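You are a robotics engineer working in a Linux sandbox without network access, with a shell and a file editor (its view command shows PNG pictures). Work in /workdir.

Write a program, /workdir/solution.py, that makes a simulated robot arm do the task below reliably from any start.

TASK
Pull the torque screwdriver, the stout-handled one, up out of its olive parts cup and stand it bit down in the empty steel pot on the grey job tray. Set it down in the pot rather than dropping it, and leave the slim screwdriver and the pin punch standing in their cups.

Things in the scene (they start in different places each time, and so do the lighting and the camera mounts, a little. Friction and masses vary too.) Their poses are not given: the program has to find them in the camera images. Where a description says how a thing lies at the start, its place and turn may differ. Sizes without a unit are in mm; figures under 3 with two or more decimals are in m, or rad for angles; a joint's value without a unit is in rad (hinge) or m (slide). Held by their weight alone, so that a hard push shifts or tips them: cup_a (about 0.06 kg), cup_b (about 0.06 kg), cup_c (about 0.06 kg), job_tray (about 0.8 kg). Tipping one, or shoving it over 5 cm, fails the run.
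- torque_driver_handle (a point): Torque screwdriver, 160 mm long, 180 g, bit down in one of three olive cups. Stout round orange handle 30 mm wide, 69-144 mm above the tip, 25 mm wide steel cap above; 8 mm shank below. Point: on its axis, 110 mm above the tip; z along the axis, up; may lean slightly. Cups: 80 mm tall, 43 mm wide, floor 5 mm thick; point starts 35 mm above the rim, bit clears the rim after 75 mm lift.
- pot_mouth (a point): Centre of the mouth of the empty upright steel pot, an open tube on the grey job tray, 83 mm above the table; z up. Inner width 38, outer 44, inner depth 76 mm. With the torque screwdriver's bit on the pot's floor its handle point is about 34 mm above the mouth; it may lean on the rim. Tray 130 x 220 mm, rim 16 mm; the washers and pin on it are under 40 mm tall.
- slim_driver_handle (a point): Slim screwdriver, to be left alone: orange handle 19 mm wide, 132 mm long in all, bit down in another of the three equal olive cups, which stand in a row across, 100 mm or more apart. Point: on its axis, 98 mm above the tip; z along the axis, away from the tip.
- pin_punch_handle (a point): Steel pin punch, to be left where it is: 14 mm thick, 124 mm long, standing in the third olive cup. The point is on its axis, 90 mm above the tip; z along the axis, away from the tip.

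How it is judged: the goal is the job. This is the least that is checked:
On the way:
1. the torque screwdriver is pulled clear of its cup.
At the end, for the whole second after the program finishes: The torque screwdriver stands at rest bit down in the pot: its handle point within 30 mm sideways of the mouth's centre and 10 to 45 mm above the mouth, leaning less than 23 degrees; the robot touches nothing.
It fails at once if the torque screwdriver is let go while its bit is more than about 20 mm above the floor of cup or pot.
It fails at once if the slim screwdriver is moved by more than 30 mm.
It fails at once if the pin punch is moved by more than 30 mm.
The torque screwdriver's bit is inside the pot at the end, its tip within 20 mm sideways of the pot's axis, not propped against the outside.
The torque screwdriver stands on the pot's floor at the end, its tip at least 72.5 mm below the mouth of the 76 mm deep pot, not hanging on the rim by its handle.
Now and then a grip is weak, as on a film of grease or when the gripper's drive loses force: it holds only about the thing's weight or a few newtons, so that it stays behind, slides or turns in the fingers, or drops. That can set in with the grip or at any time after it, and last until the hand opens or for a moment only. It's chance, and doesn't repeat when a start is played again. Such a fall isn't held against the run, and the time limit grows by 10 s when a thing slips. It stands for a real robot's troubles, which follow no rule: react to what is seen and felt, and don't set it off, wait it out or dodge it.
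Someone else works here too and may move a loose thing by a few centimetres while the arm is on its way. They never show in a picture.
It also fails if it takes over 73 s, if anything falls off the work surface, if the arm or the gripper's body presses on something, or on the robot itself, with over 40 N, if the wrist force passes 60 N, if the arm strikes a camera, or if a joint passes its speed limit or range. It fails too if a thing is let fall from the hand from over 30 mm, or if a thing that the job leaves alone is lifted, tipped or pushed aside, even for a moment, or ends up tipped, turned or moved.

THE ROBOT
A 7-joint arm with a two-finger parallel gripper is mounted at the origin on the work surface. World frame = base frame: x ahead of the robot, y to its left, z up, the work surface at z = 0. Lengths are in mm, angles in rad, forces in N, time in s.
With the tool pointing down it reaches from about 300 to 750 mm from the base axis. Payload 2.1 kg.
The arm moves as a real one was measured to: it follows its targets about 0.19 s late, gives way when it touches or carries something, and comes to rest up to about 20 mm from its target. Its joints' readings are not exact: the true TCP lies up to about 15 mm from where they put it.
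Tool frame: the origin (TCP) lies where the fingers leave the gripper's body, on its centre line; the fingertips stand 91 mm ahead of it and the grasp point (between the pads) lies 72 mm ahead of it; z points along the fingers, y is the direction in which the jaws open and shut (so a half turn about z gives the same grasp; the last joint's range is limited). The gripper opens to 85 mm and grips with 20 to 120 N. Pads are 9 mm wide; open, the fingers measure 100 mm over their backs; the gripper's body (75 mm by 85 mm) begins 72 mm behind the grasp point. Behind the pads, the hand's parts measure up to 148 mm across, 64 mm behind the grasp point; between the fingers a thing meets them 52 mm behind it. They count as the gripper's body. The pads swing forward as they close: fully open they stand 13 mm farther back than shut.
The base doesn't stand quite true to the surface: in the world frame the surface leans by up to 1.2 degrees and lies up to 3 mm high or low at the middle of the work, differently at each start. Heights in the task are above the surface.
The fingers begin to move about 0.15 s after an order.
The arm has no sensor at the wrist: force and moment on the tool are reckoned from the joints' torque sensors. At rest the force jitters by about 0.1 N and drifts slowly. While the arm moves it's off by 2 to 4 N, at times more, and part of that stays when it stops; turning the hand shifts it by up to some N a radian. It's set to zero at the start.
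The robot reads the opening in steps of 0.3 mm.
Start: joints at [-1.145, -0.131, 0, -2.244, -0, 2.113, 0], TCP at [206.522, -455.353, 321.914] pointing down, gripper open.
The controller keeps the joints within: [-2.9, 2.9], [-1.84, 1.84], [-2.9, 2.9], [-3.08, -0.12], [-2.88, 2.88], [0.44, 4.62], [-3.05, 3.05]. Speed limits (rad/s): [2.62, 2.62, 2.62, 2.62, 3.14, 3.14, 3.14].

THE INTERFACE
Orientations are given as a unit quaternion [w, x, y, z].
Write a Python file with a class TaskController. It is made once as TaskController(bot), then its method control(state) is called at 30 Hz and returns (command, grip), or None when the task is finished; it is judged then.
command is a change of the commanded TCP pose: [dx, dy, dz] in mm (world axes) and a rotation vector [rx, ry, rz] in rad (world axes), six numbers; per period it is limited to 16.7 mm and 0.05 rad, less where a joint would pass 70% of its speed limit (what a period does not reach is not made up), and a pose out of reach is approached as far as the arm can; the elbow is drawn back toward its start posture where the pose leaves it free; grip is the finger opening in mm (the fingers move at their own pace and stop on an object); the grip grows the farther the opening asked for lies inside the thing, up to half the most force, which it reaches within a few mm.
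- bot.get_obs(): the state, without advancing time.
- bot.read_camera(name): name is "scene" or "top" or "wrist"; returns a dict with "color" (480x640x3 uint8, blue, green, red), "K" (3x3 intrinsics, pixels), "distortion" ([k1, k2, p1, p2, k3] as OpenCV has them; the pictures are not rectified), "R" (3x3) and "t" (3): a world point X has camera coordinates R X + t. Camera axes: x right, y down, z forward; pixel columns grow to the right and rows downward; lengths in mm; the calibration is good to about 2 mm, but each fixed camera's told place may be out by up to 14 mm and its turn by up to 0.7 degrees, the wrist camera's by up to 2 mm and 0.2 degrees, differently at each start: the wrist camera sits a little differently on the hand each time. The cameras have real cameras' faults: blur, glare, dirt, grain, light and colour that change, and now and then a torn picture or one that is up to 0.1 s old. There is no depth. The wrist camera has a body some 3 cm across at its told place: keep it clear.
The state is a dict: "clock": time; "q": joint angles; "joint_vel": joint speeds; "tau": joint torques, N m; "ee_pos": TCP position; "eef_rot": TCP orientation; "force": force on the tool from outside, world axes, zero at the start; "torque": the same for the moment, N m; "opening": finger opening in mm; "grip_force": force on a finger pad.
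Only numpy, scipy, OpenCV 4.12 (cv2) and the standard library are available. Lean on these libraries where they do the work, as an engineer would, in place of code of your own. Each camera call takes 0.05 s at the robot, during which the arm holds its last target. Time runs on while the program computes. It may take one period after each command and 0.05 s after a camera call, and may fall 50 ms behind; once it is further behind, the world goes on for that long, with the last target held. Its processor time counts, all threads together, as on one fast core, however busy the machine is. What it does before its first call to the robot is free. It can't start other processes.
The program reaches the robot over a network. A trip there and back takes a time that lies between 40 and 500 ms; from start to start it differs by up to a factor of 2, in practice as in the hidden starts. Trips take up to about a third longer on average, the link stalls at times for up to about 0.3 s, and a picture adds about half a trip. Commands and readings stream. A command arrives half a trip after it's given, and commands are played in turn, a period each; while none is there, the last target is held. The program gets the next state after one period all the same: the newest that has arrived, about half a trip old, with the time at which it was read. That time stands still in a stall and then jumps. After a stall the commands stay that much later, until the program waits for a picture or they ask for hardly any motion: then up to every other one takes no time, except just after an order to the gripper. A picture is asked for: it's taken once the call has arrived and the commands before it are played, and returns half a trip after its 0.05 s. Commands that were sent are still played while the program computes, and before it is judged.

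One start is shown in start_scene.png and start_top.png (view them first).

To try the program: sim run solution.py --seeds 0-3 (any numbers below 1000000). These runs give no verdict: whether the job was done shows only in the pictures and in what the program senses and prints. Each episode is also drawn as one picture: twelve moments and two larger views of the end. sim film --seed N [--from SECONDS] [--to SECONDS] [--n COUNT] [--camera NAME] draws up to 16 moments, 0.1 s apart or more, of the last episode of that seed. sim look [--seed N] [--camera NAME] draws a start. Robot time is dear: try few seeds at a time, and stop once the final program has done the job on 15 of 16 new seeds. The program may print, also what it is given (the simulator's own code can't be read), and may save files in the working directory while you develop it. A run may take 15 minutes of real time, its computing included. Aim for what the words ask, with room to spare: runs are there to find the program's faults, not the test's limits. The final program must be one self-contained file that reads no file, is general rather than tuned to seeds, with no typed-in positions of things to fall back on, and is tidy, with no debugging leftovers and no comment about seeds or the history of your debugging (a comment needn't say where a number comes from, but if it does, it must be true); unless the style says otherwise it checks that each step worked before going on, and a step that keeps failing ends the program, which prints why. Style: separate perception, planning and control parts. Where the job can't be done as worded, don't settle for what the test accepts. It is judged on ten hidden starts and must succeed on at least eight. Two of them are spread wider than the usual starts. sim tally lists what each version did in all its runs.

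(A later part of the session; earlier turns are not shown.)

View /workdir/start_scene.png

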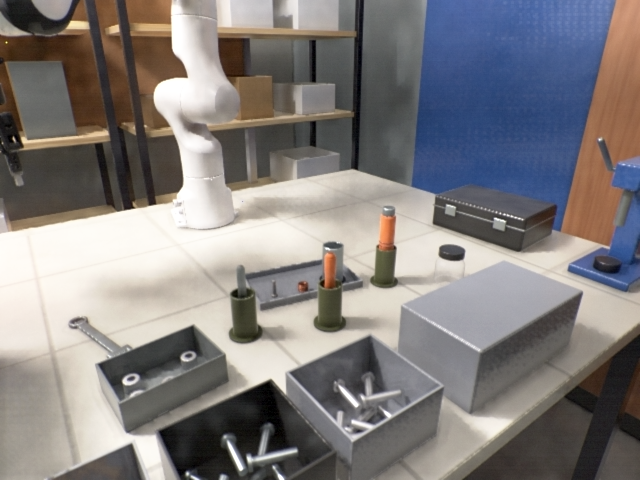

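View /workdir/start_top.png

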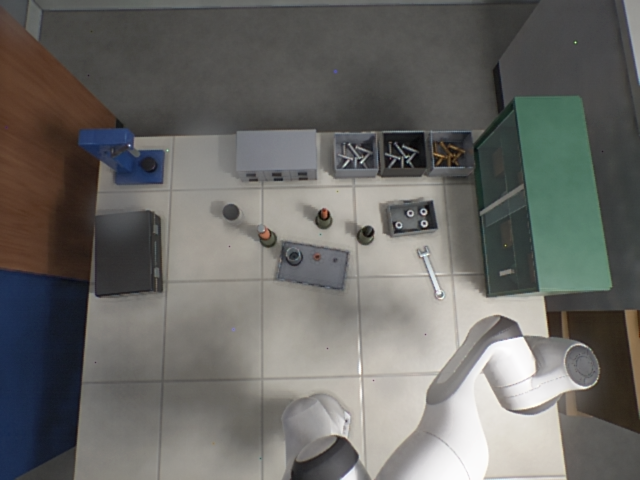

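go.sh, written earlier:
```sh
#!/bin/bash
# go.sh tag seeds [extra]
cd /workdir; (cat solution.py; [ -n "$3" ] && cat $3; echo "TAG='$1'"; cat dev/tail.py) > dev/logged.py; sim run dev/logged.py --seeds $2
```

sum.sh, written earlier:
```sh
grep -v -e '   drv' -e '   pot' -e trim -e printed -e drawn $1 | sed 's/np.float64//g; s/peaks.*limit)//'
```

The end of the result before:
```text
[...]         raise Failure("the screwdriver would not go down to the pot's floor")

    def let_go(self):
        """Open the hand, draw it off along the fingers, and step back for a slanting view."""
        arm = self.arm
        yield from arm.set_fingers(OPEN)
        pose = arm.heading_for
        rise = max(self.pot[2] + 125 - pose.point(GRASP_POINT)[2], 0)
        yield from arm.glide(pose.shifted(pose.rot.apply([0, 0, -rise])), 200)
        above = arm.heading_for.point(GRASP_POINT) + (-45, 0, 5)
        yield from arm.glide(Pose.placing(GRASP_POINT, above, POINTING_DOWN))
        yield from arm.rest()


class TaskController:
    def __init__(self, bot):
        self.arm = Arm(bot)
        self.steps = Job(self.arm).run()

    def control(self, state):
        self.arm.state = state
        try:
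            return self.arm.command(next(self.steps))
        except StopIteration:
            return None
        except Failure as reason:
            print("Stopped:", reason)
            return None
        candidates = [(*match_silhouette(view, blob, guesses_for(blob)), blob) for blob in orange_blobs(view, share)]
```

```bash
cd /workdir && sed -n 1,420p solution.py
```

```bash
cd /workdir && sed -n 420,900p solution.py; cat dev/go.sh dev/sum.sh
```

```text
"""Move the torque screwdriver from its cup into the steel pot.

Perception fits the known shapes of the screwdriver and the pot to pictures,
control turns hand poses into command streams, and planning strings the steps
together and checks each of them. Lengths are in mm, angles in rad.
"""
from dataclasses import dataclass
from functools import cached_property
from itertools import cycle

import cv2
import numpy as np
from scipy import ndimage
from scipy.optimize import least_squares
from scipy.spatial.transform import Rotation

UP = np.array([0.0, 0.0, 1.0])

# The screwdriver: heights above its tip, and radii.
HANDLE_LOW, HANDLE_HIGH, CAP_HIGH = 69.0, 144.0, 160.0
HANDLE_RADIUS, CAP_RADIUS, CAP_CHAMFER = 15.0, 12.5, 0.6
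GRIP_HEIGHT = 119.0

# Cups and pot: heights above the table.
CUP_FLOOR, CUP_RIM = 5.0, 80.0
POT_RIM, POT_DEPTH = 83.0, 76.0
POT_WALL_RADIUS = 20.3     # of the bright line along the rim

# The hand.
GRASP_POINT = np.array([0.0, 0.0, 72.0])
RATE = 30


class Failure(Exception):
    """A step kept failing; the message says why."""


def unit(v):
    return v / np.linalg.norm(v, axis=-1, keepdims=True)


def sideways(v):
    return float(np.linalg.norm(v[:2]))


def across(axis):
    """Two unit vectors at right angles to the axis and to each other."""
    first = unit(np.cross(axis, np.eye(3)[np.argmin(np.abs(axis))]))
    return first, np.cross(axis, first)


def turn_onto(a, b):
    """The smallest rotation that takes direction a to direction b."""
    return Rotation.align_vectors([b], [a])[0]


@dataclass
class Pose:
    pos: np.ndarray
    rot: Rotation

    @classmethod
    def placing(cls, local, world, rot):
        """The pose with rotation rot that puts a local point at a world point."""
        return cls(world - rot.apply(local), rot)

    def point(self, local):
        return self.pos + self.rot.apply(local)

    def shifted(self, offset):
        return Pose(self.pos + offset, self.rot)

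    def inv(self):
        return Pose(-self.rot.inv().apply(self.pos), self.rot.inv())

    def __mul__(self, other):
        return Pose(self.point(other.pos), self.rot * other.rot)


@dataclass
class Driver:
    """The screwdriver: its point at GRIP_HEIGHT and its axis, tip to cap."""
    grip: np.ndarray
    axis: np.ndarray

    def at(self, height):
        return self.grip + (height - GRIP_HEIGHT) * self.axis

    def moved(self, pose):
        return Driver(pose.point(self.grip), pose.rot.apply(self.axis))

    def at_range(self, eye, factor):
        """The screwdriver that looks alike from the eye, with its cap factor times as far away."""
        top = factor * (self.at(HANDLE_HIGH) - eye)
        ray = unit(self.at(HANDLE_LOW) - eye)
        spare = (HANDLE_HIGH - HANDLE_LOW) ** 2 - np.sum(np.cross(top, ray) ** 2)
        if spare < 30 ** 2:
            return Driver(eye + factor * (self.grip - eye), self.axis)
        axis = unit(top - ray * (top @ ray - np.sign(self.axis @ ray) * np.sqrt(spare)))
        return Driver(eye + top - (HANDLE_HIGH - GRIP_HEIGHT) * axis, axis)


# ---------------------------------------------------------------- perception

class View:
    """A rectified, white-balanced picture and the camera's pose."""

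    def __init__(self, shot):
        self.K, self.R, self.t = shot["K"], shot["R"], shot["t"]
        self.eye = -self.R.T @ self.t
        self.pose = Pose(self.eye, Rotation.from_matrix(self.R.T))
        image = cv2.undistort(shot["color"], self.K, shot["distortion"]).astype(np.float32)
        few = image[::8, ::8].reshape(-1, 3)
        light = few.sum(axis=1)
        white = np.median(few[light >= np.percentile(light, 60)], axis=0)
        self.bgr = cv2.GaussianBlur(image * (160 / np.maximum(white, 1)), (0, 0), 0.6)

    @cached_property
    def grey(self):
        return cv2.transform(self.bgr, np.full((1, 3), 1 / 3))

    @cached_property
    def contrast(self):
        """Brightness and redness, the two channels in which edges are sought."""
        return cv2.transform(self.bgr, np.array([[1 / 3, 1 / 3, 1 / 3], [0, -1.5, 1.5]]))

    @cached_property
    def redness(self):
        return 130 * self.contrast[..., 1] / (self.bgr[..., 2] + 200)

    @cached_property
    def orange(self):
        b, g, r = cv2.split(cv2.GaussianBlur(self.bgr, (0, 0), 0.6))
        return (r - g) / (r + 25)

    def project(self, points):
        pixels = (points @ self.R.T + self.t) @ self.K.T
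        return pixels[..., :2] / np.maximum(pixels[..., 2:], 1.0)

    def rays(self, pixels):
        pixels = np.concatenate([pixels, np.ones_like(pixels[..., :1])], axis=-1)
        return unit(pixels @ np.linalg.inv(self.K).T @ self.R)

    def on_level(self, pixels, z):
        rays = self.rays(pixels)
        return self.eye + rays * (z - self.eye[2]) / rays[..., 2:]


def sample(image, pixels):
    """Interpolate an image at a two-dimensional array of pixel positions."""
    return cv2.remap(image, pixels.astype(np.float32), None, cv2.INTER_LINEAR,
                     borderMode=cv2.BORDER_REPLICATE)


@dataclass
class Blob:
    centre: np.ndarray
    area: int
    mask: np.ndarray


def blobs_of(mask, least_area):
    count, labels, stats, centres = cv2.connectedComponentsWithStats(mask.view(np.uint8))
    large = [i for i in range(1, count) if stats[i, cv2.CC_STAT_AREA] >= least_area]
    return [Blob(centres[i], stats[i, cv2.CC_STAT_AREA], labels == i) for i in large]


def orange_blobs(view, share):
    """Orange patches, each cut at a share of its own colour: glare pales some, and steel mirrors them."""
    levels = np.ones_like(view.orange)
    for core in sorted(blobs_of(view.orange > 0.08, 100), key=lambda blob: blob.area):
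        around = cv2.dilate(core.mask.view(np.uint8), np.ones((15, 15))).view(bool)
        levels[around] = max(share * np.percentile(view.orange[core.mask], 80), 0.045)
    return blobs_of(view.orange > levels, 200)


def locate_roughly(scene, top, level):
    """Places of orange things at handle height in both fixed cameras, likeliest first."""
    side_area = 2 * HANDLE_RADIUS * (HANDLE_HIGH + CUP_FLOOR - CUP_RIM)
    from_above = [top.rays(blob.centre) for blob in blobs_of(top.orange > 0.65 * level, 6)]
    found = []
    for blob in blobs_of(scene.orange > level, 60):
        ray = scene.rays(blob.centre)
        for down in from_above:
            (near, far), *_ = np.linalg.lstsq(np.c_[ray, -down], top.eye - scene.eye, rcond=None)
            a, b = scene.eye + near * ray, top.eye + far * down
            place = (a + b) / 2
            gap, rise = np.linalg.norm(a - b), place[2] - GRIP_HEIGHT
            if gap < 50 and abs(rise) < 55 and 280 < sideways(place) < 800 and place[0] > 0:
                size = blob.area * (near / scene.K[0, 0]) ** 2 / side_area
                found.append(((gap / 25) ** 2 + (rise / 25) ** 2 + (np.log(size) / 0.2) ** 2, place))
    return [place for _, place in sorted(found, key=lambda item: item[0])]


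def match_silhouette(view, blob, guesses):
    """The guess whose orange silhouette, slid onto the blob, overlaps it best."""
    angles = np.linspace(0, 2 * np.pi, 20, endpoint=False)[:, None]
    best = (0.0, None)
    for guess in guesses:
        e1, e2 = across(guess.axis)
        circle = np.cos(angles) * e1 + np.sin(angles) * e2
        handle, cap = (
            cv2.convexHull(view.project(np.vstack([guess.at(h) + radius * circle for h in ends]))
                           .astype(np.float32))[:, 0]
            for radius, ends in ((HANDLE_RADIUS, (HANDLE_LOW + 1, HANDLE_HIGH - 1)),
                                 (CAP_RADIUS, (HANDLE_HIGH, CAP_HIGH))))
        corner = np.floor(handle.min(axis=0))
        size = (handle.max(axis=0) - corner + 2).astype(int)
        if size.max() > 480:
            continue
        shape = np.zeros(size[::-1], np.uint8)
        cv2.fillConvexPoly(shape, (16 * (handle - corner)).astype(np.int32), 1, shift=4)
        if (view.eye - guess.at(HANDLE_HIGH)) @ guess.axis > 0:
            cv2.fillConvexPoly(shape, (16 * (cap - corner)).astype(np.int32), 0, shift=4)
        m = cv2.moments(shape)
        if m["m00"] < 10:
            continue
        slid = np.round(blob.centre - np.array([m["m10"], m["m01"]]) / m["m00"])
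        under = cv2.warpAffine(blob.mask.view(np.uint8), np.c_[np.eye(2), -slid], tuple(size),
                               flags=cv2.INTER_NEAREST)
        both = np.count_nonzero(under & shape)
        overlap = both / (m["m00"] + blob.area - both)
        if overlap > best[0]:
            ray = view.rays(view.project(guess.grip) + slid - corner)
            best = overlap, Driver(view.eye + ray * np.linalg.norm(guess.grip - view.eye), guess.axis)
    return best


# Arcs that show as edges: height, radius, and angles from the side that faces the camera.
CAP_ARCS = [(HANDLE_HIGH, CAP_RADIUS, np.radians(np.linspace(-60, 60, 12))),
            (CAP_HIGH, CAP_RADIUS - CAP_CHAMFER, np.radians(np.linspace(-70, 70, 6))),
            (CAP_HIGH - CAP_CHAMFER, CAP_RADIUS, np.radians(np.linspace(100, 260, 14)))]
LOW_ARC = (HANDLE_LOW, HANDLE_RADIUS, np.radians(np.linspace(-45, 45, 14)))


def outline(driver, eye):
    """Points on the screwdriver's visible edges, the handle's low end last, and their tangents."""
    to_eye = eye - driver.grip
    to_eye -= (to_eye @ driver.axis) * driver.axis
    near = unit(to_eye)
    side = np.cross(driver.axis, near)
    graze = np.arccos(min(HANDLE_RADIUS / np.linalg.norm(to_eye), 0.99))
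    points, tangents = [], []
    for angle in (graze, -graze):
        heights = np.linspace(HANDLE_LOW + 15, HANDLE_HIGH - 6, 14)[:, None]
        points.append(driver.at(heights) + HANDLE_RADIUS * (np.cos(angle) * near + np.sin(angle) * side))
        tangents.append(np.tile(driver.axis, (len(heights), 1)))
    for height, radius, angles in CAP_ARCS + [LOW_ARC]:
        cos, sin = np.cos(angles)[:, None], np.sin(angles)[:, None]
        points.append(driver.at(height) + radius * (cos * near + sin * side))
        tangents.append(cos * side - sin * near)
    return np.vstack(points), np.vstack(tangents)


def seek_outline(view, driver, reach, coarse=False):
    """Where the outline's points show in the picture, their normals, and how clearly (0 to 1)."""
    points, tangents = outline(driver, view.eye)
    pixels = view.project(points)
    along = unit(view.project(points + 0.1 * tangents) - pixels + 1e-9)
    normals = np.c_[along[:, 1], -along[:, 0]]
    steps = np.linspace(-1, 1, 21)
    reaches = np.full(len(points), float(reach))
    low = slice(-len(LOW_ARC[2]), None)
    reaches[low] *= 3 if coarse else 1.25

    def change(image, width):
        lines = pixels[:, None] + np.outer(reaches, steps)[..., None] * normals[:, None]
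        return sum(sign * sample(image, lines + (k * along + sign * width / 2 * normals)[:, None])
                   for sign in (1, -1) for k in (-1, 0, 1)) / 3

    response = np.linalg.norm(change(view.contrast, 1.0), axis=2)
    # Grooves and shadow crowd the low end of the handle: there, seek where the last of the orange ends.
    colour = view.redness
    if coarse:
        body = view.project(points[low] + 35 * driver.axis)
        ceiling = np.clip(0.45 * np.median(sample(view.orange, body[None])), 0.05, 0.13)
        colour = np.minimum(view.orange, ceiling) * (25 / ceiling)
    inward = np.sign(np.sum(normals * (view.project(points + driver.axis) - pixels), axis=1))
    response[low] = (inward[:, None] * change(colour, 3.0))[low]

    peak = np.argmax(response * np.exp(-0.5 * steps ** 2), axis=1)
    inner = np.clip(peak, 1, len(steps) - 2)
    left, middle, right = (response[np.arange(len(peak)), inner + k] for k in (-1, 0, 1))
    fraction = np.clip((left - right) / np.minimum(left - 2 * middle + right, -1e-6), -4, 4) / 2
    offsets = reaches * (steps[inner] + fraction * (steps[1] - steps[0]))
    return pixels + offsets[:, None] * normals, normals, (peak == inner) * np.clip((middle - 1) / 5, 0, 1)


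def fit_driver(view, guess):
    """Fit the screwdriver's outline to the picture; also returns the share that fits."""
    e1, e2 = across(guess.axis)

    def varied(x):
        return Driver(guess.grip + x[:3], unit(guess.axis + (x[3] * e1 + x[4] * e2) / 100))

    def gaps(x):
        return np.sum((view.project(outline(varied(x), view.eye)[0]) - seen) * normals, axis=1)

    x = np.zeros(5)
    for reach, coarse in ((5, True), (3, True), (2, False)):
        seen, normals, clarity = seek_outline(view, varied(x), reach, coarse)
        x = least_squares(lambda x: np.r_[clarity * gaps(x), x / 15], x, loss="cauchy",
                          f_scale=reach / 4, x_scale=5.0, max_nfev=6).x
    return varied(x), np.mean(clarity * np.exp(-0.5 * gaps(x) ** 2))


def find_driver(view, guesses_for, last_seen):
    """The screwdriver in a wrist picture, or None; guesses_for(blob) lists likely poses."""
    matches = []
    for share in (0.6, 0.35):
        candidates = [(*match_silhouette(view, blob, guesses_for(blob)), blob) for blob in orange_blobs(view, share)]
        matches += sorted(candidates, key=lambda candidate: candidate[0])[-1:]
    matches = [match for match in matches if match[0] > 0.55]
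    if not matches and not last_seen:
        return None

    def rated(start):
        driver, share = fit_driver(view, start)
        return share, max((match_silhouette(view, blob, [driver])[0] for *_, blob in matches), default=0.0), driver

    def merit(fit):
        return fit[0] + 0.5 * fit[1]

    starts = [Driver(view.eye + factor * (guess.grip - view.eye), guess.axis)
              for _, guess, _ in matches for factor in (1.0, 1.04)] + ([last_seen] if last_seen else [])
    best = max(map(rated, starts), key=merit)
    others = [rated(best[2].at_range(view.eye, factor)) for factor in (0.965, 1.035)]
    share, overlap, driver = max([best, *others], key=merit)
    tracked = last_seen and np.linalg.norm(driver.grip - last_seen.grip) < 10 and share > 0.6
    return driver if tracked or (share > 0.5 and share + overlap > 1.38) else None


def find_standing(view, near, within, last_seen=None):
    """The screwdriver standing in a cup or the pot near a given place."""
    leans = np.linspace(-0.2, 0.2, 5)

    def guesses_for(blob):
        if sideways(view.on_level(blob.centre, near[2]) - near) > within:
            return []
        return [Driver(view.on_level(blob.centre, near[2] + rise), unit(np.array([x, y, 1])))
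                for rise in (-12, 0, 12) for x in leans for y in leans]

    driver = find_driver(view, guesses_for, last_seen)
    plausible = driver and abs(driver.grip[2] - near[2]) < 28 and driver.axis[2] > 0.95
    return driver if plausible else None


def find_held(view, expected, hand):
    """The screwdriver between the fingers, allowing for its having slid or turned."""
    pivot, jaw_axis = hand.point(GRASP_POINT), hand.rot.apply([0, 1, 0])
    guesses = []
    for angle in np.linspace(-0.24, 0.24, 7):
        turn = Rotation.from_rotvec(angle * jaw_axis)
        for slide in range(-8, 57, 8):
            guesses.append(Driver(pivot + turn.apply(expected.at(GRIP_HEIGHT - slide) - pivot),
                                  turn.apply(expected.axis)))

    def guesses_for(blob):
        middle = (HANDLE_LOW + HANDLE_HIGH) / 2
        return [g for g in guesses if np.linalg.norm(view.project(g.at(middle)) - blob.centre) < 35]

    return find_driver(view, guesses_for, expected)


def ring_candidates(view, near, within):
    """Centres of thin bright rings of the pot's size at the height of its mouth."""
    cell = 1.5
    span = np.arange(-within - 30, within + 30, cell)
    x, y = np.meshgrid(near[0] + span, near[1] + span)
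    grid = np.dstack([x, y, np.full_like(x, near[2])])
    plan = np.log(sample(view.grey, view.project(grid)) + 20)

    def shifted(image, offset):
        return cv2.warpAffine(image, np.c_[np.eye(2), -offset / cell], image.shape[::-1])

    radii = POT_WALL_RADIUS * np.array([0.94, 1.0, 1.06])
    votes = np.zeros((len(radii),) + plan.shape, np.float32)
    for angle in np.arange(12) * np.pi / 12:
        d = np.array([np.cos(angle), np.sin(angle)])
        ridge = np.clip((plan - np.maximum(shifted(plan, 3.5 * d), shifted(plan, -3.5 * d))) / 0.12, 0, 1)
        for vote, radius in zip(votes, radii):
            vote += (shifted(ridge, radius * d) + shifted(ridge, -radius * d)) / 24
    score = votes.max(axis=0)
    peaks = (score == cv2.dilate(score, np.ones((15, 15)))) & (score > 0.2)
    return grid[peaks][np.argsort(-score[peaks])[:4]]


def fit_ring(view, guess, height_slack):
    """Fit the pot's rim in 3D; also returns the share of the rim that fits."""
    angles = np.linspace(0, 2 * np.pi, 72, endpoint=False)
    spokes = np.c_[np.cos(angles), np.sin(angles), np.zeros_like(angles)]

    def misfit(centre):
        radii = np.linalg.norm(view.on_level(crest, centre[2]) - centre, axis=1)
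        return np.r_[(radii - POT_WALL_RADIUS)[found], (centre[2] - guess[2]) / height_slack]

    centre = guess
    for reach in (4, 2.5):
        radii = POT_WALL_RADIUS + np.arange(-reach - 3, reach + 3.01, 0.25)
        profile = sample(view.grey, view.project(centre + radii[:, None] * spokes[:, None]))
        ridge = profile[:, 12:-12] - np.maximum(profile[:, :-24], profile[:, 24:])
        ridge = ndimage.gaussian_filter1d(ridge, 1.5, axis=1)
        peak = ridge.argmax(axis=1)
        found = (ridge.max(axis=1) > 3) & (peak > 0) & (peak < ridge.shape[1] - 1)
        crest = view.project(centre + radii[12 + peak][:, None] * spokes)
        centre = least_squares(misfit, centre, loss="cauchy", f_scale=0.5, max_nfev=15).x
    return centre, np.count_nonzero(np.abs(misfit(centre)[:-1]) < 0.8) / len(angles)


def is_olive(view, centre):
    """Whether a ring has the colour of a cup, whose rim is nearly the size of the pot's."""
    angles = np.linspace(0, 2 * np.pi, 24, endpoint=False)
    spokes = np.c_[np.cos(angles), np.sin(angles), np.zeros_like(angles)]
    points = centre + POT_WALL_RADIUS * np.array([0.75, 0.9, 1.0])[:, None, None] * spokes
    blue, green, _ = cv2.split(sample(view.bgr, view.project(points)))
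    return np.median((green - blue) / (green + 20)) > 0.06


def find_pot(view, near, within):
    """The likeliest centre of the pot's mouth, and the share of its rim that shows."""
```

```text
    """The likeliest centre of the pot's mouth, and the share of its rim that shows."""
    fits = [fit_ring(view, guess, 8.0) for guess in ring_candidates(view, near, within)]
    fits = [fit for fit in fits if abs(fit[0][2] - near[2]) < 25 and not is_olive(view, fit[0])]
    return max(fits, key=lambda fit: fit[1], default=(None, 0.0))


# ------------------------------------------------------------------- control

# Modified Denavit-Hartenberg rows of the arm: a, d, alpha.
LINKS = [(0, 333, 0), (0, 0, -np.pi / 2), (0, 316, np.pi / 2), (82.5, 0, np.pi / 2),
         (-82.5, 384, -np.pi / 2), (0, 0, np.pi / 2), (88, 0, np.pi / 2)]
FLANGE_OFFSET, TCP_OFFSET = 107.0, 207.8
# The arm follows its target as if on springs (SI units), against dry friction in the joints (N m).
JOINT_STIFFNESS = np.diag([40.0, 30, 50, 25, 35, 25, 10])
FLANGE_STIFFNESS = np.diag([400.0, 400, 400, 15, 15, 15])
JOINT_FRICTION = np.array([0.15, 0.8, 0.15, 0.8, 0.62, 0.66, 0.48])
TRIM_TOLERANCE = np.array([1.4, 2.0, 4.0])
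MM_PER_M = np.array([1000.0, 1000, 1000, 1, 1, 1])


def jacobian(q, offset):
    """The Jacobian (m and rad) of the point that lies offset along the last joint's axis."""
    frame, origin, origins, axes = np.eye(3), np.zeros(3), [], []
    for (a, d, alpha), angle in zip(LINKS, q):
        origin = origin + a * frame[:, 0]
        frame = frame @ cv2.Rodrigues(np.array([alpha, 0.0, 0]))[0] @ cv2.Rodrigues(angle * UP)[0]
        origin = origin + d * frame[:, 2]
        origins.append(origin)
        axes.append(frame[:, 2])
    levers = (origin + offset * frame[:, 2] - np.array(origins)) / 1000
    return np.vstack([np.cross(axes, levers).T, np.transpose(axes)])


class FrictionLead:
    """Keeps the target just so far ahead of the arm that the springs overcome the friction."""

    def __init__(self):
        self.wanted = np.zeros(7)
        self.direction = np.zeros(7)
        self.lead = np.zeros(6)

    def command(self, q, step):
        if not step.any() and np.allclose(self.direction, self.wanted):
            return step
        at_tcp, at_flange = jacobian(q, TCP_OFFSET), jacobian(q, FLANGE_OFFSET)
        joint_step = np.linalg.lstsq(at_tcp, step / MM_PER_M, rcond=0.01)[0]
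        self.wanted = np.clip(self.wanted + joint_step / 0.001, -1, 1)
        self.direction += np.clip(self.wanted - self.direction, -0.35, 0.35)
        stiffness = JOINT_STIFFNESS + at_flange.T @ FLANGE_STIFFNESS @ at_flange
        lead = MM_PER_M * (at_tcp @ np.linalg.solve(stiffness, JOINT_FRICTION * self.direction))
        step, self.lead = step + lead - self.lead, lead
        return step


class Arm:
    """Motion primitives. Each is a generator that yields one step of the hand per period."""

    def __init__(self, bot):
        self.bot = bot
        self.state = bot.get_obs()
        self.heading_for = self.pose
        self.grip = self.state["opening"]
        self.trip = 0.5
        self.friction = FrictionLead()

    @property
    def pose(self):
        return Pose(np.array(self.state["ee_pos"]), Rotation.from_quat(np.roll(self.state["eef_rot"], -1)))

    def command(self, step):
        return self.friction.command(self.state["q"], step), self.grip

    def look(self, camera):
        before = self.state["clock"]
        shot = self.bot.read_camera(camera)
        self.state = self.bot.get_obs()
        self.trip += 0.5 * (np.clip((self.state["clock"] - before) / 1.5, 0.1, 0.6) - self.trip)
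        return View(shot)

    def wait(self, seconds):
        for _ in range(round(seconds * RATE)):
            yield np.zeros(6)

    def wait_until_steady(self, reading, change):
        """Wait until what was sent has been played and a reading has stopped changing."""
        yield from self.wait(self.trip + 0.25)
        trail = []
        for _ in range(2 * RATE):
            now = self.state["clock"]
            trail.append((now, reading()))
            older = [value for time, value in trail if time <= now - 0.13]
            if older and np.linalg.norm(older[-1] - trail[-1][1]) < change:
                return
            yield np.zeros(6)

    def rest(self):
        """Come to rest, and reckon further moves from where the arm really is."""
        yield from self.wait_until_steady(lambda: self.pose.point(GRASP_POINT), 0.5)
        self.heading_for = self.pose

    def set_fingers(self, opening):
        self.grip = opening
        yield from self.wait_until_steady(lambda: self.state["opening"], 0.4)

    def glide(self, goal, speed=300.0, stop=None):
        """Send a smooth straight move. Returns False if stop() cut it short."""
        start = self.heading_for
        shift, turn = goal.pos - start.pos, (goal.rot * start.rot.inv()).as_rotvec()
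        length, angle = np.linalg.norm(shift), np.linalg.norm(turn)
        seconds = max(1.5 * length / speed, np.sqrt(length / 200), 1.5 * angle / 0.9, 0.2)
        u = np.linspace(0, 1, int(np.ceil(seconds * RATE)) + 1)
        u = u * u * (3 - 2 * u)
        for share, step in zip(u[1:], np.diff(u)):
            if stop and stop():
                return False
            self.heading_for = Pose(start.pos + share * shift, Rotation.from_rotvec(share * turn) * start.rot)
            yield step * np.r_[shift, turn]
        return True

    def lower(self, goal, speed):
        """Move down and come to rest, easing off if something is in the way. Returns whether it was."""
        unloaded = self.state["force"][2]

        def pressing():
            return self.state["force"][2] - unloaded > 6.0

        if (yield from self.glide(goal, speed, pressing)):
            yield from self.wait_until_steady(lambda: self.pose.point(GRASP_POINT), 0.5)
        overshoot = self.pose.pos[2] - self.heading_for.pos[2]
        pushed = self.state["force"][2] - unloaded
        if pushed < 2.0 or overshoot < 6.0:
            return False
        yield from self.glide(self.heading_for.shifted((overshoot - 4.0) * UP), 200)
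        yield from self.rest()
        return True

    def trim(self, goal, local):
        """From rest, work off the remaining error until a point of the hand is in place."""
        target = goal.point(local)
        for _ in range(4):
            here = self.heading_for = self.pose
            error = target - here.point(local)
            askew = (goal.rot * here.rot.inv()).magnitude() > 0.04
            if np.all(np.abs(error) < TRIM_TOLERANCE) and not askew:
                return
            yield from self.glide(Pose.placing(local, target, goal.rot if askew else here.rot), 80)
            yield from self.rest()


# ------------------------------------------------------------------ planning

POINTING_DOWN = Rotation.from_euler("x", np.pi)
OPEN, SHUT = 64.0, 12.0
EMPTY_BELOW = 18.0          # finger opening under which nothing is held
SURVEY_HEIGHT = 340.0       # of the TCP
HOVER = 78.0                # of the bit above the pot's mouth, clear of the other tools
LAST_REGRASP = 58.0         # s; a later start would overrun the time allowed
POISED = 52.0               # depth of the bit in the pot with the handle still above the rim


def offset_across_pads(held):
    """Where the held screwdriver's axis passes the grasp point, along the hand's x."""
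    return held.at(GRIP_HEIGHT + (GRASP_POINT - held.grip) @ held.axis)[0]


class Lost(Exception):
    """The screwdriver is not in the hand."""


class Job:
    """The steps of the task. Those that move are generators, built on Arm's primitives."""

    def __init__(self, arm):
        self.arm = arm
        self.mount = None           # the wrist camera's pose in the hand
        self.pot = None             # the centre of the pot's mouth
        self.seen_heights = []      # its height in the pictures that showed it well
        self.cup_floor = None       # where the bit stood when the screwdriver was first gripped
        self.held = None            # the screwdriver in the hand's frame

    def run(self):
        driver = yield from self.survey()
        cup = driver.grip
        for _ in range(5):
            set_down = False
            try:
                yield from self.grasp(driver)
                if not self.in_pot(self.carried()):
                    yield from self.pull_out()
                    yield from self.carry()
                yield from self.insert()
                set_down = True
            except Lost as reason:
                print("Going back for the screwdriver:", reason)
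            left_at = self.arm.pose.point(GRASP_POINT)
            yield from self.let_go()
            driver = yield from self.find_again([left_at, self.pot, cup])
            if self.in_pot(driver) and set_down:
                lean = np.degrees(np.arccos(driver.axis[2]))
                print(f"The screwdriver stands in the pot, leaning {lean:.0f} degrees.")
                return
            if self.in_pot(driver) and self.arm.state["clock"] > LAST_REGRASP:
                raise Failure("the screwdriver slipped into the pot, and no time is left to seat it by hand")
        raise Failure("the screwdriver could not be stood in the pot in five attempts")

    # What is known of the scene

    def carried(self):
        return self.held.moved(self.arm.pose)

    def hand_is_empty(self):
        return self.arm.state["opening"] < EMPTY_BELOW

    def in_pot(self, driver):
        tip = driver.at(0) - self.pot
        return sideways(tip) < POT_WALL_RADIUS + 4 and tip[2] < -10 and driver.axis[2] > 0.9

    def pot_height(self):
        seen = np.mean(self.seen_heights[-2:] or POT_RIM)
        if self.cup_floor is None:
            return seen
        # The table leans, so the cup's floor tells less the farther away it is.
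        trust = 0.8 / (1 + (sideways(self.cup_floor - self.pot) / 250) ** 2)
        return seen + trust * (self.cup_floor[2] + POT_RIM - CUP_FLOOR - seen)

    def update_pot(self, view, within=70, least_share=0.45):
        """Follow the pot wherever enough of its rim shows. Returns whether it did."""
        pot, share = find_pot(view, self.pot, within)
        if share < least_share:
            return False
        if share > 0.78:
            self.seen_heights.append(pot[2])
        self.pot = fit_ring(view, view.on_level(view.project(pot), self.pot_height()), 0.1)[0]
        return True

    def look_at_standing(self, near, last_seen=None):
        for _ in range(2):
            view = self.arm.look("wrist")
            driver = find_standing(view, near, 90 if last_seen else 400, last_seen)
            if driver:
                break
        return driver, view

    def look_at_held(self, fresh_grip=False):
        """Measure how the screwdriver sits in the hand. Returns the picture and how far it has slid out."""
        for _ in range(4):
            view = self.arm.look("wrist")
            if self.hand_is_empty():
                raise Lost("it slipped out of the fingers")
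            hand = view.pose * self.mount.inv()
            driver = find_held(view, self.held.moved(hand), hand)
            if driver:
                break
        else:
            raise Failure("something is between the fingers, but it isn't seen to be the screwdriver")
        # Range is judged by size and is noisy, but a slip leaves the axis where it crosses the pads.
        before, held, eye = self.held, driver.moved(hand.inv()), self.mount.pos
        known, seen = offset_across_pads(before), offset_across_pads(held)
        if fresh_grip or np.linalg.norm(held.grip - before.grip) > 15:
            known = (known + seen) / 2
        self.held = held.at_range(eye, np.clip((known - eye[0]) / (seen - eye[0]), 0.95, 1.05))
        return view, (before.grip - self.held.grip) @ before.axis

    # Finding

    def go_to_station(self, station):
        yield from self.arm.glide(Pose(np.r_[station, SURVEY_HEIGHT], POINTING_DOWN), 400)
        yield from self.arm.rest()

    def survey(self):
        """Find the screwdriver roughly with the fixed cameras, then it and the pot from the wrist."""
        arm = self.arm
        arm.grip = OPEN
        for level in (0.13, 0.2, 0.08):
            places = locate_roughly(arm.look("scene"), arm.look("top"), level)
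            if places:
                break
        else:
            raise Failure("the fixed cameras show no orange handle")
        near = np.r_[places[0][:2], GRIP_HEIGHT + CUP_FLOOR]
        inward = -np.copysign(130, near[1])
        stations = [near[:2] + offset for offset in
                    ((-15, 0), (-80, inward), (-80, -inward), (30, inward), (-60, 2 * inward), (-180, 0))]
        driver, pot_found = None, False
        for _ in range(len(stations)):
            yield from self.go_to_station(stations.pop(0))
            view = arm.look("wrist")
            self.mount = arm.pose.inv() * view.pose
            driver = driver or find_standing(view, near, 400)
            if not pot_found:
                self.pot, share = find_pot(view, np.r_[view.eye[:2], POT_RIM], 320)
                pot_found = share > 0.55 and self.update_pot(view, 10)
                if not pot_found and share > 0.4:
                    stations.insert(0, self.pot[:2] + (50, 0))
            if driver and pot_found:
                return driver
        raise Failure("the pot was not found" if driver else "the torque screwdriver was not found")

    def find_again(self, places):
        """The screwdriver standing at one of the places, the first of which is in view."""
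        for index, place in enumerate(places):
            if index:
                yield from self.go_to_station(place[:2] - (40, 0))
            driver, view = self.look_at_standing(np.r_[place[:2], self.pot[2] - POT_DEPTH + GRIP_HEIGHT])
            if driver:
                self.update_pot(view)
                return driver
        raise Failure("the screwdriver stands neither in its cup nor in the pot; it seems to have fallen")

    # Handling

    def grasp(self, driver):
        """Come down over the standing screwdriver, looking on the way, and grip its handle."""
        arm = self.arm
        floor = self.pot[2] - (POT_DEPTH if self.in_pot(driver) else POT_RIM - CUP_FLOOR)
        heights, weights = [floor + GRIP_HEIGHT * driver.axis[2]], [0.3]

        def look():
            """Range is judged by size, so the handle's height is pooled, the nearest pictures counting most."""
            seen, view = self.look_at_standing(driver.grip, driver)
            if seen is None:
                raise Lost("it is not where it was seen")
            self.update_pot(view)
            heights.append(seen.grip[2])
            weights.append((170 / np.linalg.norm(seen.grip - view.eye)) ** 4)
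            drop = view.eye[2] - np.average(heights, weights=weights)
            return seen.at_range(view.eye, drop / (view.eye[2] - seen.grip[2]))

        def over(rise):
            rot = turn_onto(UP, driver.axis) * POINTING_DOWN
            return Pose.placing(GRASP_POINT, driver.at(GRIP_HEIGHT + rise), rot)

        def error(rise):
            return driver.at(GRIP_HEIGHT + rise) - arm.pose.point(GRASP_POINT)

        for _ in range(4):
            yield from arm.glide(over(88))
            yield from arm.rest()
            driver = look()
            if sideways(error(88)) < 11:
                break
        else:
            raise Failure("the hand could not be brought over the screwdriver")
        if (yield from arm.lower(over(4), 130)):
            raise Lost("the hand met something on its way down")
        for _ in range(3):
            driver = look()
            close = np.linalg.norm(error(0)) < 9
            yield from arm.trim(over(0), GRASP_POINT)
            if close:
                break
        self.held = driver.moved(arm.pose.inv())
        yield from arm.set_fingers(SHUT)
        if not 23 < arm.state["opening"] < 2 * HANDLE_RADIUS + 3:
            raise Lost("the fingers did not close on the stout handle")
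        self.look_at_held(fresh_grip=True)
        arm.heading_for = arm.pose

    def pull_out(self):
        """Draw the screwdriver out along its axis; if it slides, put it back for a fresh grip."""
        arm = self.arm
        start, standing = arm.pose, self.carried()
        if self.cup_floor is None:
            self.cup_floor = standing.at(0)
        yield from arm.glide(start.shifted(105 * standing.axis), 200, self.hand_is_empty)
        yield from arm.wait(0.25)
        view, slide = self.look_at_held()
        self.update_pot(view)
        if slide > 5:
            yield from arm.lower(start.shifted((slide - 9) * standing.axis), 120)
            raise Lost("it slid in the fingers")

    def upright(self, tip):
        """The hand's pose that holds the screwdriver upright with its tip at a place."""
        rot = self.arm.heading_for.rot
        return Pose.placing(self.held.at(0), tip, turn_onto(rot.apply(self.held.axis), UP) * rot)

    def carry(self):
        arm = self.arm
        tip = self.held.moved(arm.heading_for).at(0)
        goal = self.pot + HOVER * UP
        raised = np.r_[tip[:2] + 15 * unit(goal[:2] - tip[:2]), goal[2]]
        for place in (raised, goal):
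            if not (yield from arm.glide(self.upright(place), 300, self.hand_is_empty)):
                break
        yield from arm.rest()

    def insert(self):
        """Lower the screwdriver into the pot, looking between stages, until its bit rests on the floor."""
        arm = self.arm
        touching, stopped_at = False, np.inf
        asides = cycle([(55, 0, HOVER), (0, 55, HOVER), (0, -55, HOVER), (-55, 0, HOVER)])
        for _ in range(10):
            view, slide = self.look_at_held()
            inside = self.in_pot(self.carried())
            if inside:
                self.update_pot(view, 10, 0.3)
            elif not self.update_pot(view):
                # The handle may hide a pot that has been moved.
                yield from arm.glide(self.upright(self.pot + next(asides)), 200)
                yield from arm.rest()
                continue
            driver = self.carried()
            depth = self.pot[2] - driver.at(0)[2]
            if inside and (touching or slide < -3):
                # A handle that is centred can't be on the rim, whatever the depth is reckoned to be.
                centred = sideways(driver.at(HANDLE_LOW) - self.pot) < 3
                if depth > POT_DEPTH - 3.3 or (centred and depth > 60 and abs(depth - stopped_at) < 2):
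                    print(f"The bit rests about {depth:.0f} mm below the pot's mouth.")
                    return
                stopped_at = depth
            if touching:
                yield from arm.glide(arm.pose.shifted(18 * UP), 100)
                yield from arm.rest()
                touching = False
            elif inside:
                poised = self.upright(self.pot - (POISED + 4) * UP)
                yield from arm.trim(poised, self.held.at(HANDLE_LOW))
                gap = self.carried().at(0)[2] - (self.pot[2] - POT_DEPTH)
                for step in (gap + 11, 8):
                    touching = touching or (yield from arm.lower(arm.heading_for.shifted(-step * UP), 45))
            elif sideways(driver.at(0) - self.pot) > 22:
                yield from arm.glide(self.upright(self.pot + (HOVER - 20) * UP), 200)
                yield from arm.rest()
            else:
                yield from arm.glide(self.upright(self.pot + 25 * UP), 200)
                touching = yield from arm.lower(self.upright(self.pot - POISED * UP), 70)
        raise Failure("the screwdriver would not go down to the pot's floor")

    def let_go(self):
        """Open the hand, draw it off along the fingers, and step back for a slanting view."""
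        arm = self.arm
        yield from arm.set_fingers(OPEN)
        pose = arm.heading_for
        rise = max(self.pot[2] + 125 - pose.point(GRASP_POINT)[2], 0)
        yield from arm.glide(pose.shifted(pose.rot.apply([0, 0, -rise])), 200)
        above = arm.heading_for.point(GRASP_POINT) + (-45, 0, 5)
        yield from arm.glide(Pose.placing(GRASP_POINT, above, POINTING_DOWN))
        yield from arm.rest()


class TaskController:
    def __init__(self, bot):
        self.arm = Arm(bot)
        self.steps = Job(self.arm).run()

    def control(self, state):
        self.arm.state = state
        try:
            return self.arm.command(next(self.steps))
        except StopIteration:
            return None
        except Failure as reason:
            print("Stopped:", reason)
            return None
#!/bin/bash
# go.sh tag seeds [extra]
cd /workdir; (cat solution.py; [ -n "$3" ] && cat $3; echo "TAG='$1'"; cat dev/tail.py) > dev/logged.py; sim run dev/logged.py --seeds $2
grep -v -e '   drv' -e '   pot' -e trim -e printed -e drawn $1 | sed 's/np.float64//g; s/peaks.*limit)//'
```

```bash
cd /workdir && python3 - <<'E'
s=open('solution.py').read()
s=s.replace('''    def redness(self):
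''','''    def redness(self):
        """Red over green, damped only mildly by brightness, so that it keeps edges in place."""
''')
s=s.replace('''    def orange(self):
        b, g, r =''','''    def orange(self):
        """How orange each pixel is, whatever its brightness."""
        _, g, r =''')
s=s.replace('''        candidates = [(*match_silhouette(view, blob, guesses_for(blob)), blob) for blob in orange_blobs(view, share)]
''','''        candidates = [(*match_silhouette(view, blob, guesses_for(blob)), blob)
                      for blob in orange_blobs(view, share)]
''')
s=s.replace('''        return share, max((match_silhouette(view, blob, [driver])[0] for *_, blob in matches), default=0.0), driver
''','''        overlaps = [match_silhouette(view, blob, [driver])[0] for *_, blob in matches]
        return share, max(overlaps, default=0.0), driver
''')
open('solution.py','w').write(s)
E
awk 'length>112' solution.py; cat dev/tail.py; cat dev/s1.py dev/s4.py dev/off.py dev/mk.py; sim run solution.py --seeds 28
```

```text

import pickle as _pk, os as _os, traceback as _tb
_TC=TaskController
class _Bot:
    def __init__(s,b): s.b=b; s.pics=[]
    def get_obs(s): return s.b.get_obs()
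    def read_camera(s,n):
        im=s.b.read_camera(n); s.pics.append(dict(im,name=n,st=s.b.get_obs())); return im
class TaskController(_TC):
    def __init__(s,bot):
        s._b=_Bot(bot); s._log=[]; super().__init__(s._b)
    def control(s,st):
        try: r=super().control(st)
        except Exception: print(_tb.format_exc()); r=None
        s._log.append(dict(st,cmd=r))
        if r is None or (st['clock']>71 and not hasattr(s,'_d')):
            s._d=1
            n=f"data/{TAG}_{int(abs(s._b.pics[0]['t'][0]*100))%100000}.pkl"
            _pk.dump((s._log,s._b.pics),open(n,'wb')); print('saved',n)
        return r

_t=[None,0]; _o=Job.pull_out
def _w(self,*x,**k):
    _t[1]+=1
    if _t[1]==1: _t[0]=0
    return _o(self,*x,**k)
Job.pull_out=_w
_c=Arm.command
def _cm(self,step):
    c,g=_c(self,step)
    if _t[0] is not None:
        _t[0]+=1
        if 1<=_t[0]<10 and g<20: g=32
    return c,g
Arm.command=_cm


_t=[None,0]; _o=Job.carry
def _w(self,*x,**k):
    _t[1]+=1
    if _t[1]==1: _t[0]=0
    return _o(self,*x,**k)
Job.carry=_w
_c=Arm.command
def _cm(self,step):
    c,g=_c(self,step)
    if _t[0] is not None:
        _t[0]+=1
        if 28<=_t[0]<45 and g<20: g=32
    return c,g
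Arm.command=_cm

# test: first attempt deliberately off-centre so that the handle meets the rim
_up=Job.upright; _n=[0]
def _u(self,tip):
    if abs(tip[2]-(self.pot[2]-POISED-4))<.01:
        _n[0]+=1
        if _n[0]==1: tip=tip+[0,7,0]
    return _up(self,tip)
Job.upright=_u
import sys
# loosen the fingers for ticks [a,b) after the n-th entry of a method
m,n,a,b=sys.argv[1:5]
print(f'''
_t=[None,0]; _o={m}
def _w(self,*x,**k):
    _t[1]+=1
    if _t[1]=={n}: _t[0]=0
    return _o(self,*x,**k)
{m}=_w
_c=Arm.command
def _cm(self,step):
    c,g=_c(self,step)
    if _t[0] is not None:
        _t[0]+=1
        if {a}<=_t[0]<{b} and g<20: g=32
    return c,g
Arm.command=_cm
''')
seed 28: ran (44.33 s, 2.72 s of it while the program computed)
  peaks (forces smoothed over 0.04 s; joint_speed as a share of its limit): {'wrist_N': 6.36, 'joint_speed': 0.31}
  printed:
    The bit rests about 79 mm below the pot's mouth.
    The screwdriver stands in the pot, leaning 5 degrees.
seed 28 drawn, picture: /workdir/pics/film_40_28.png
1 run
```

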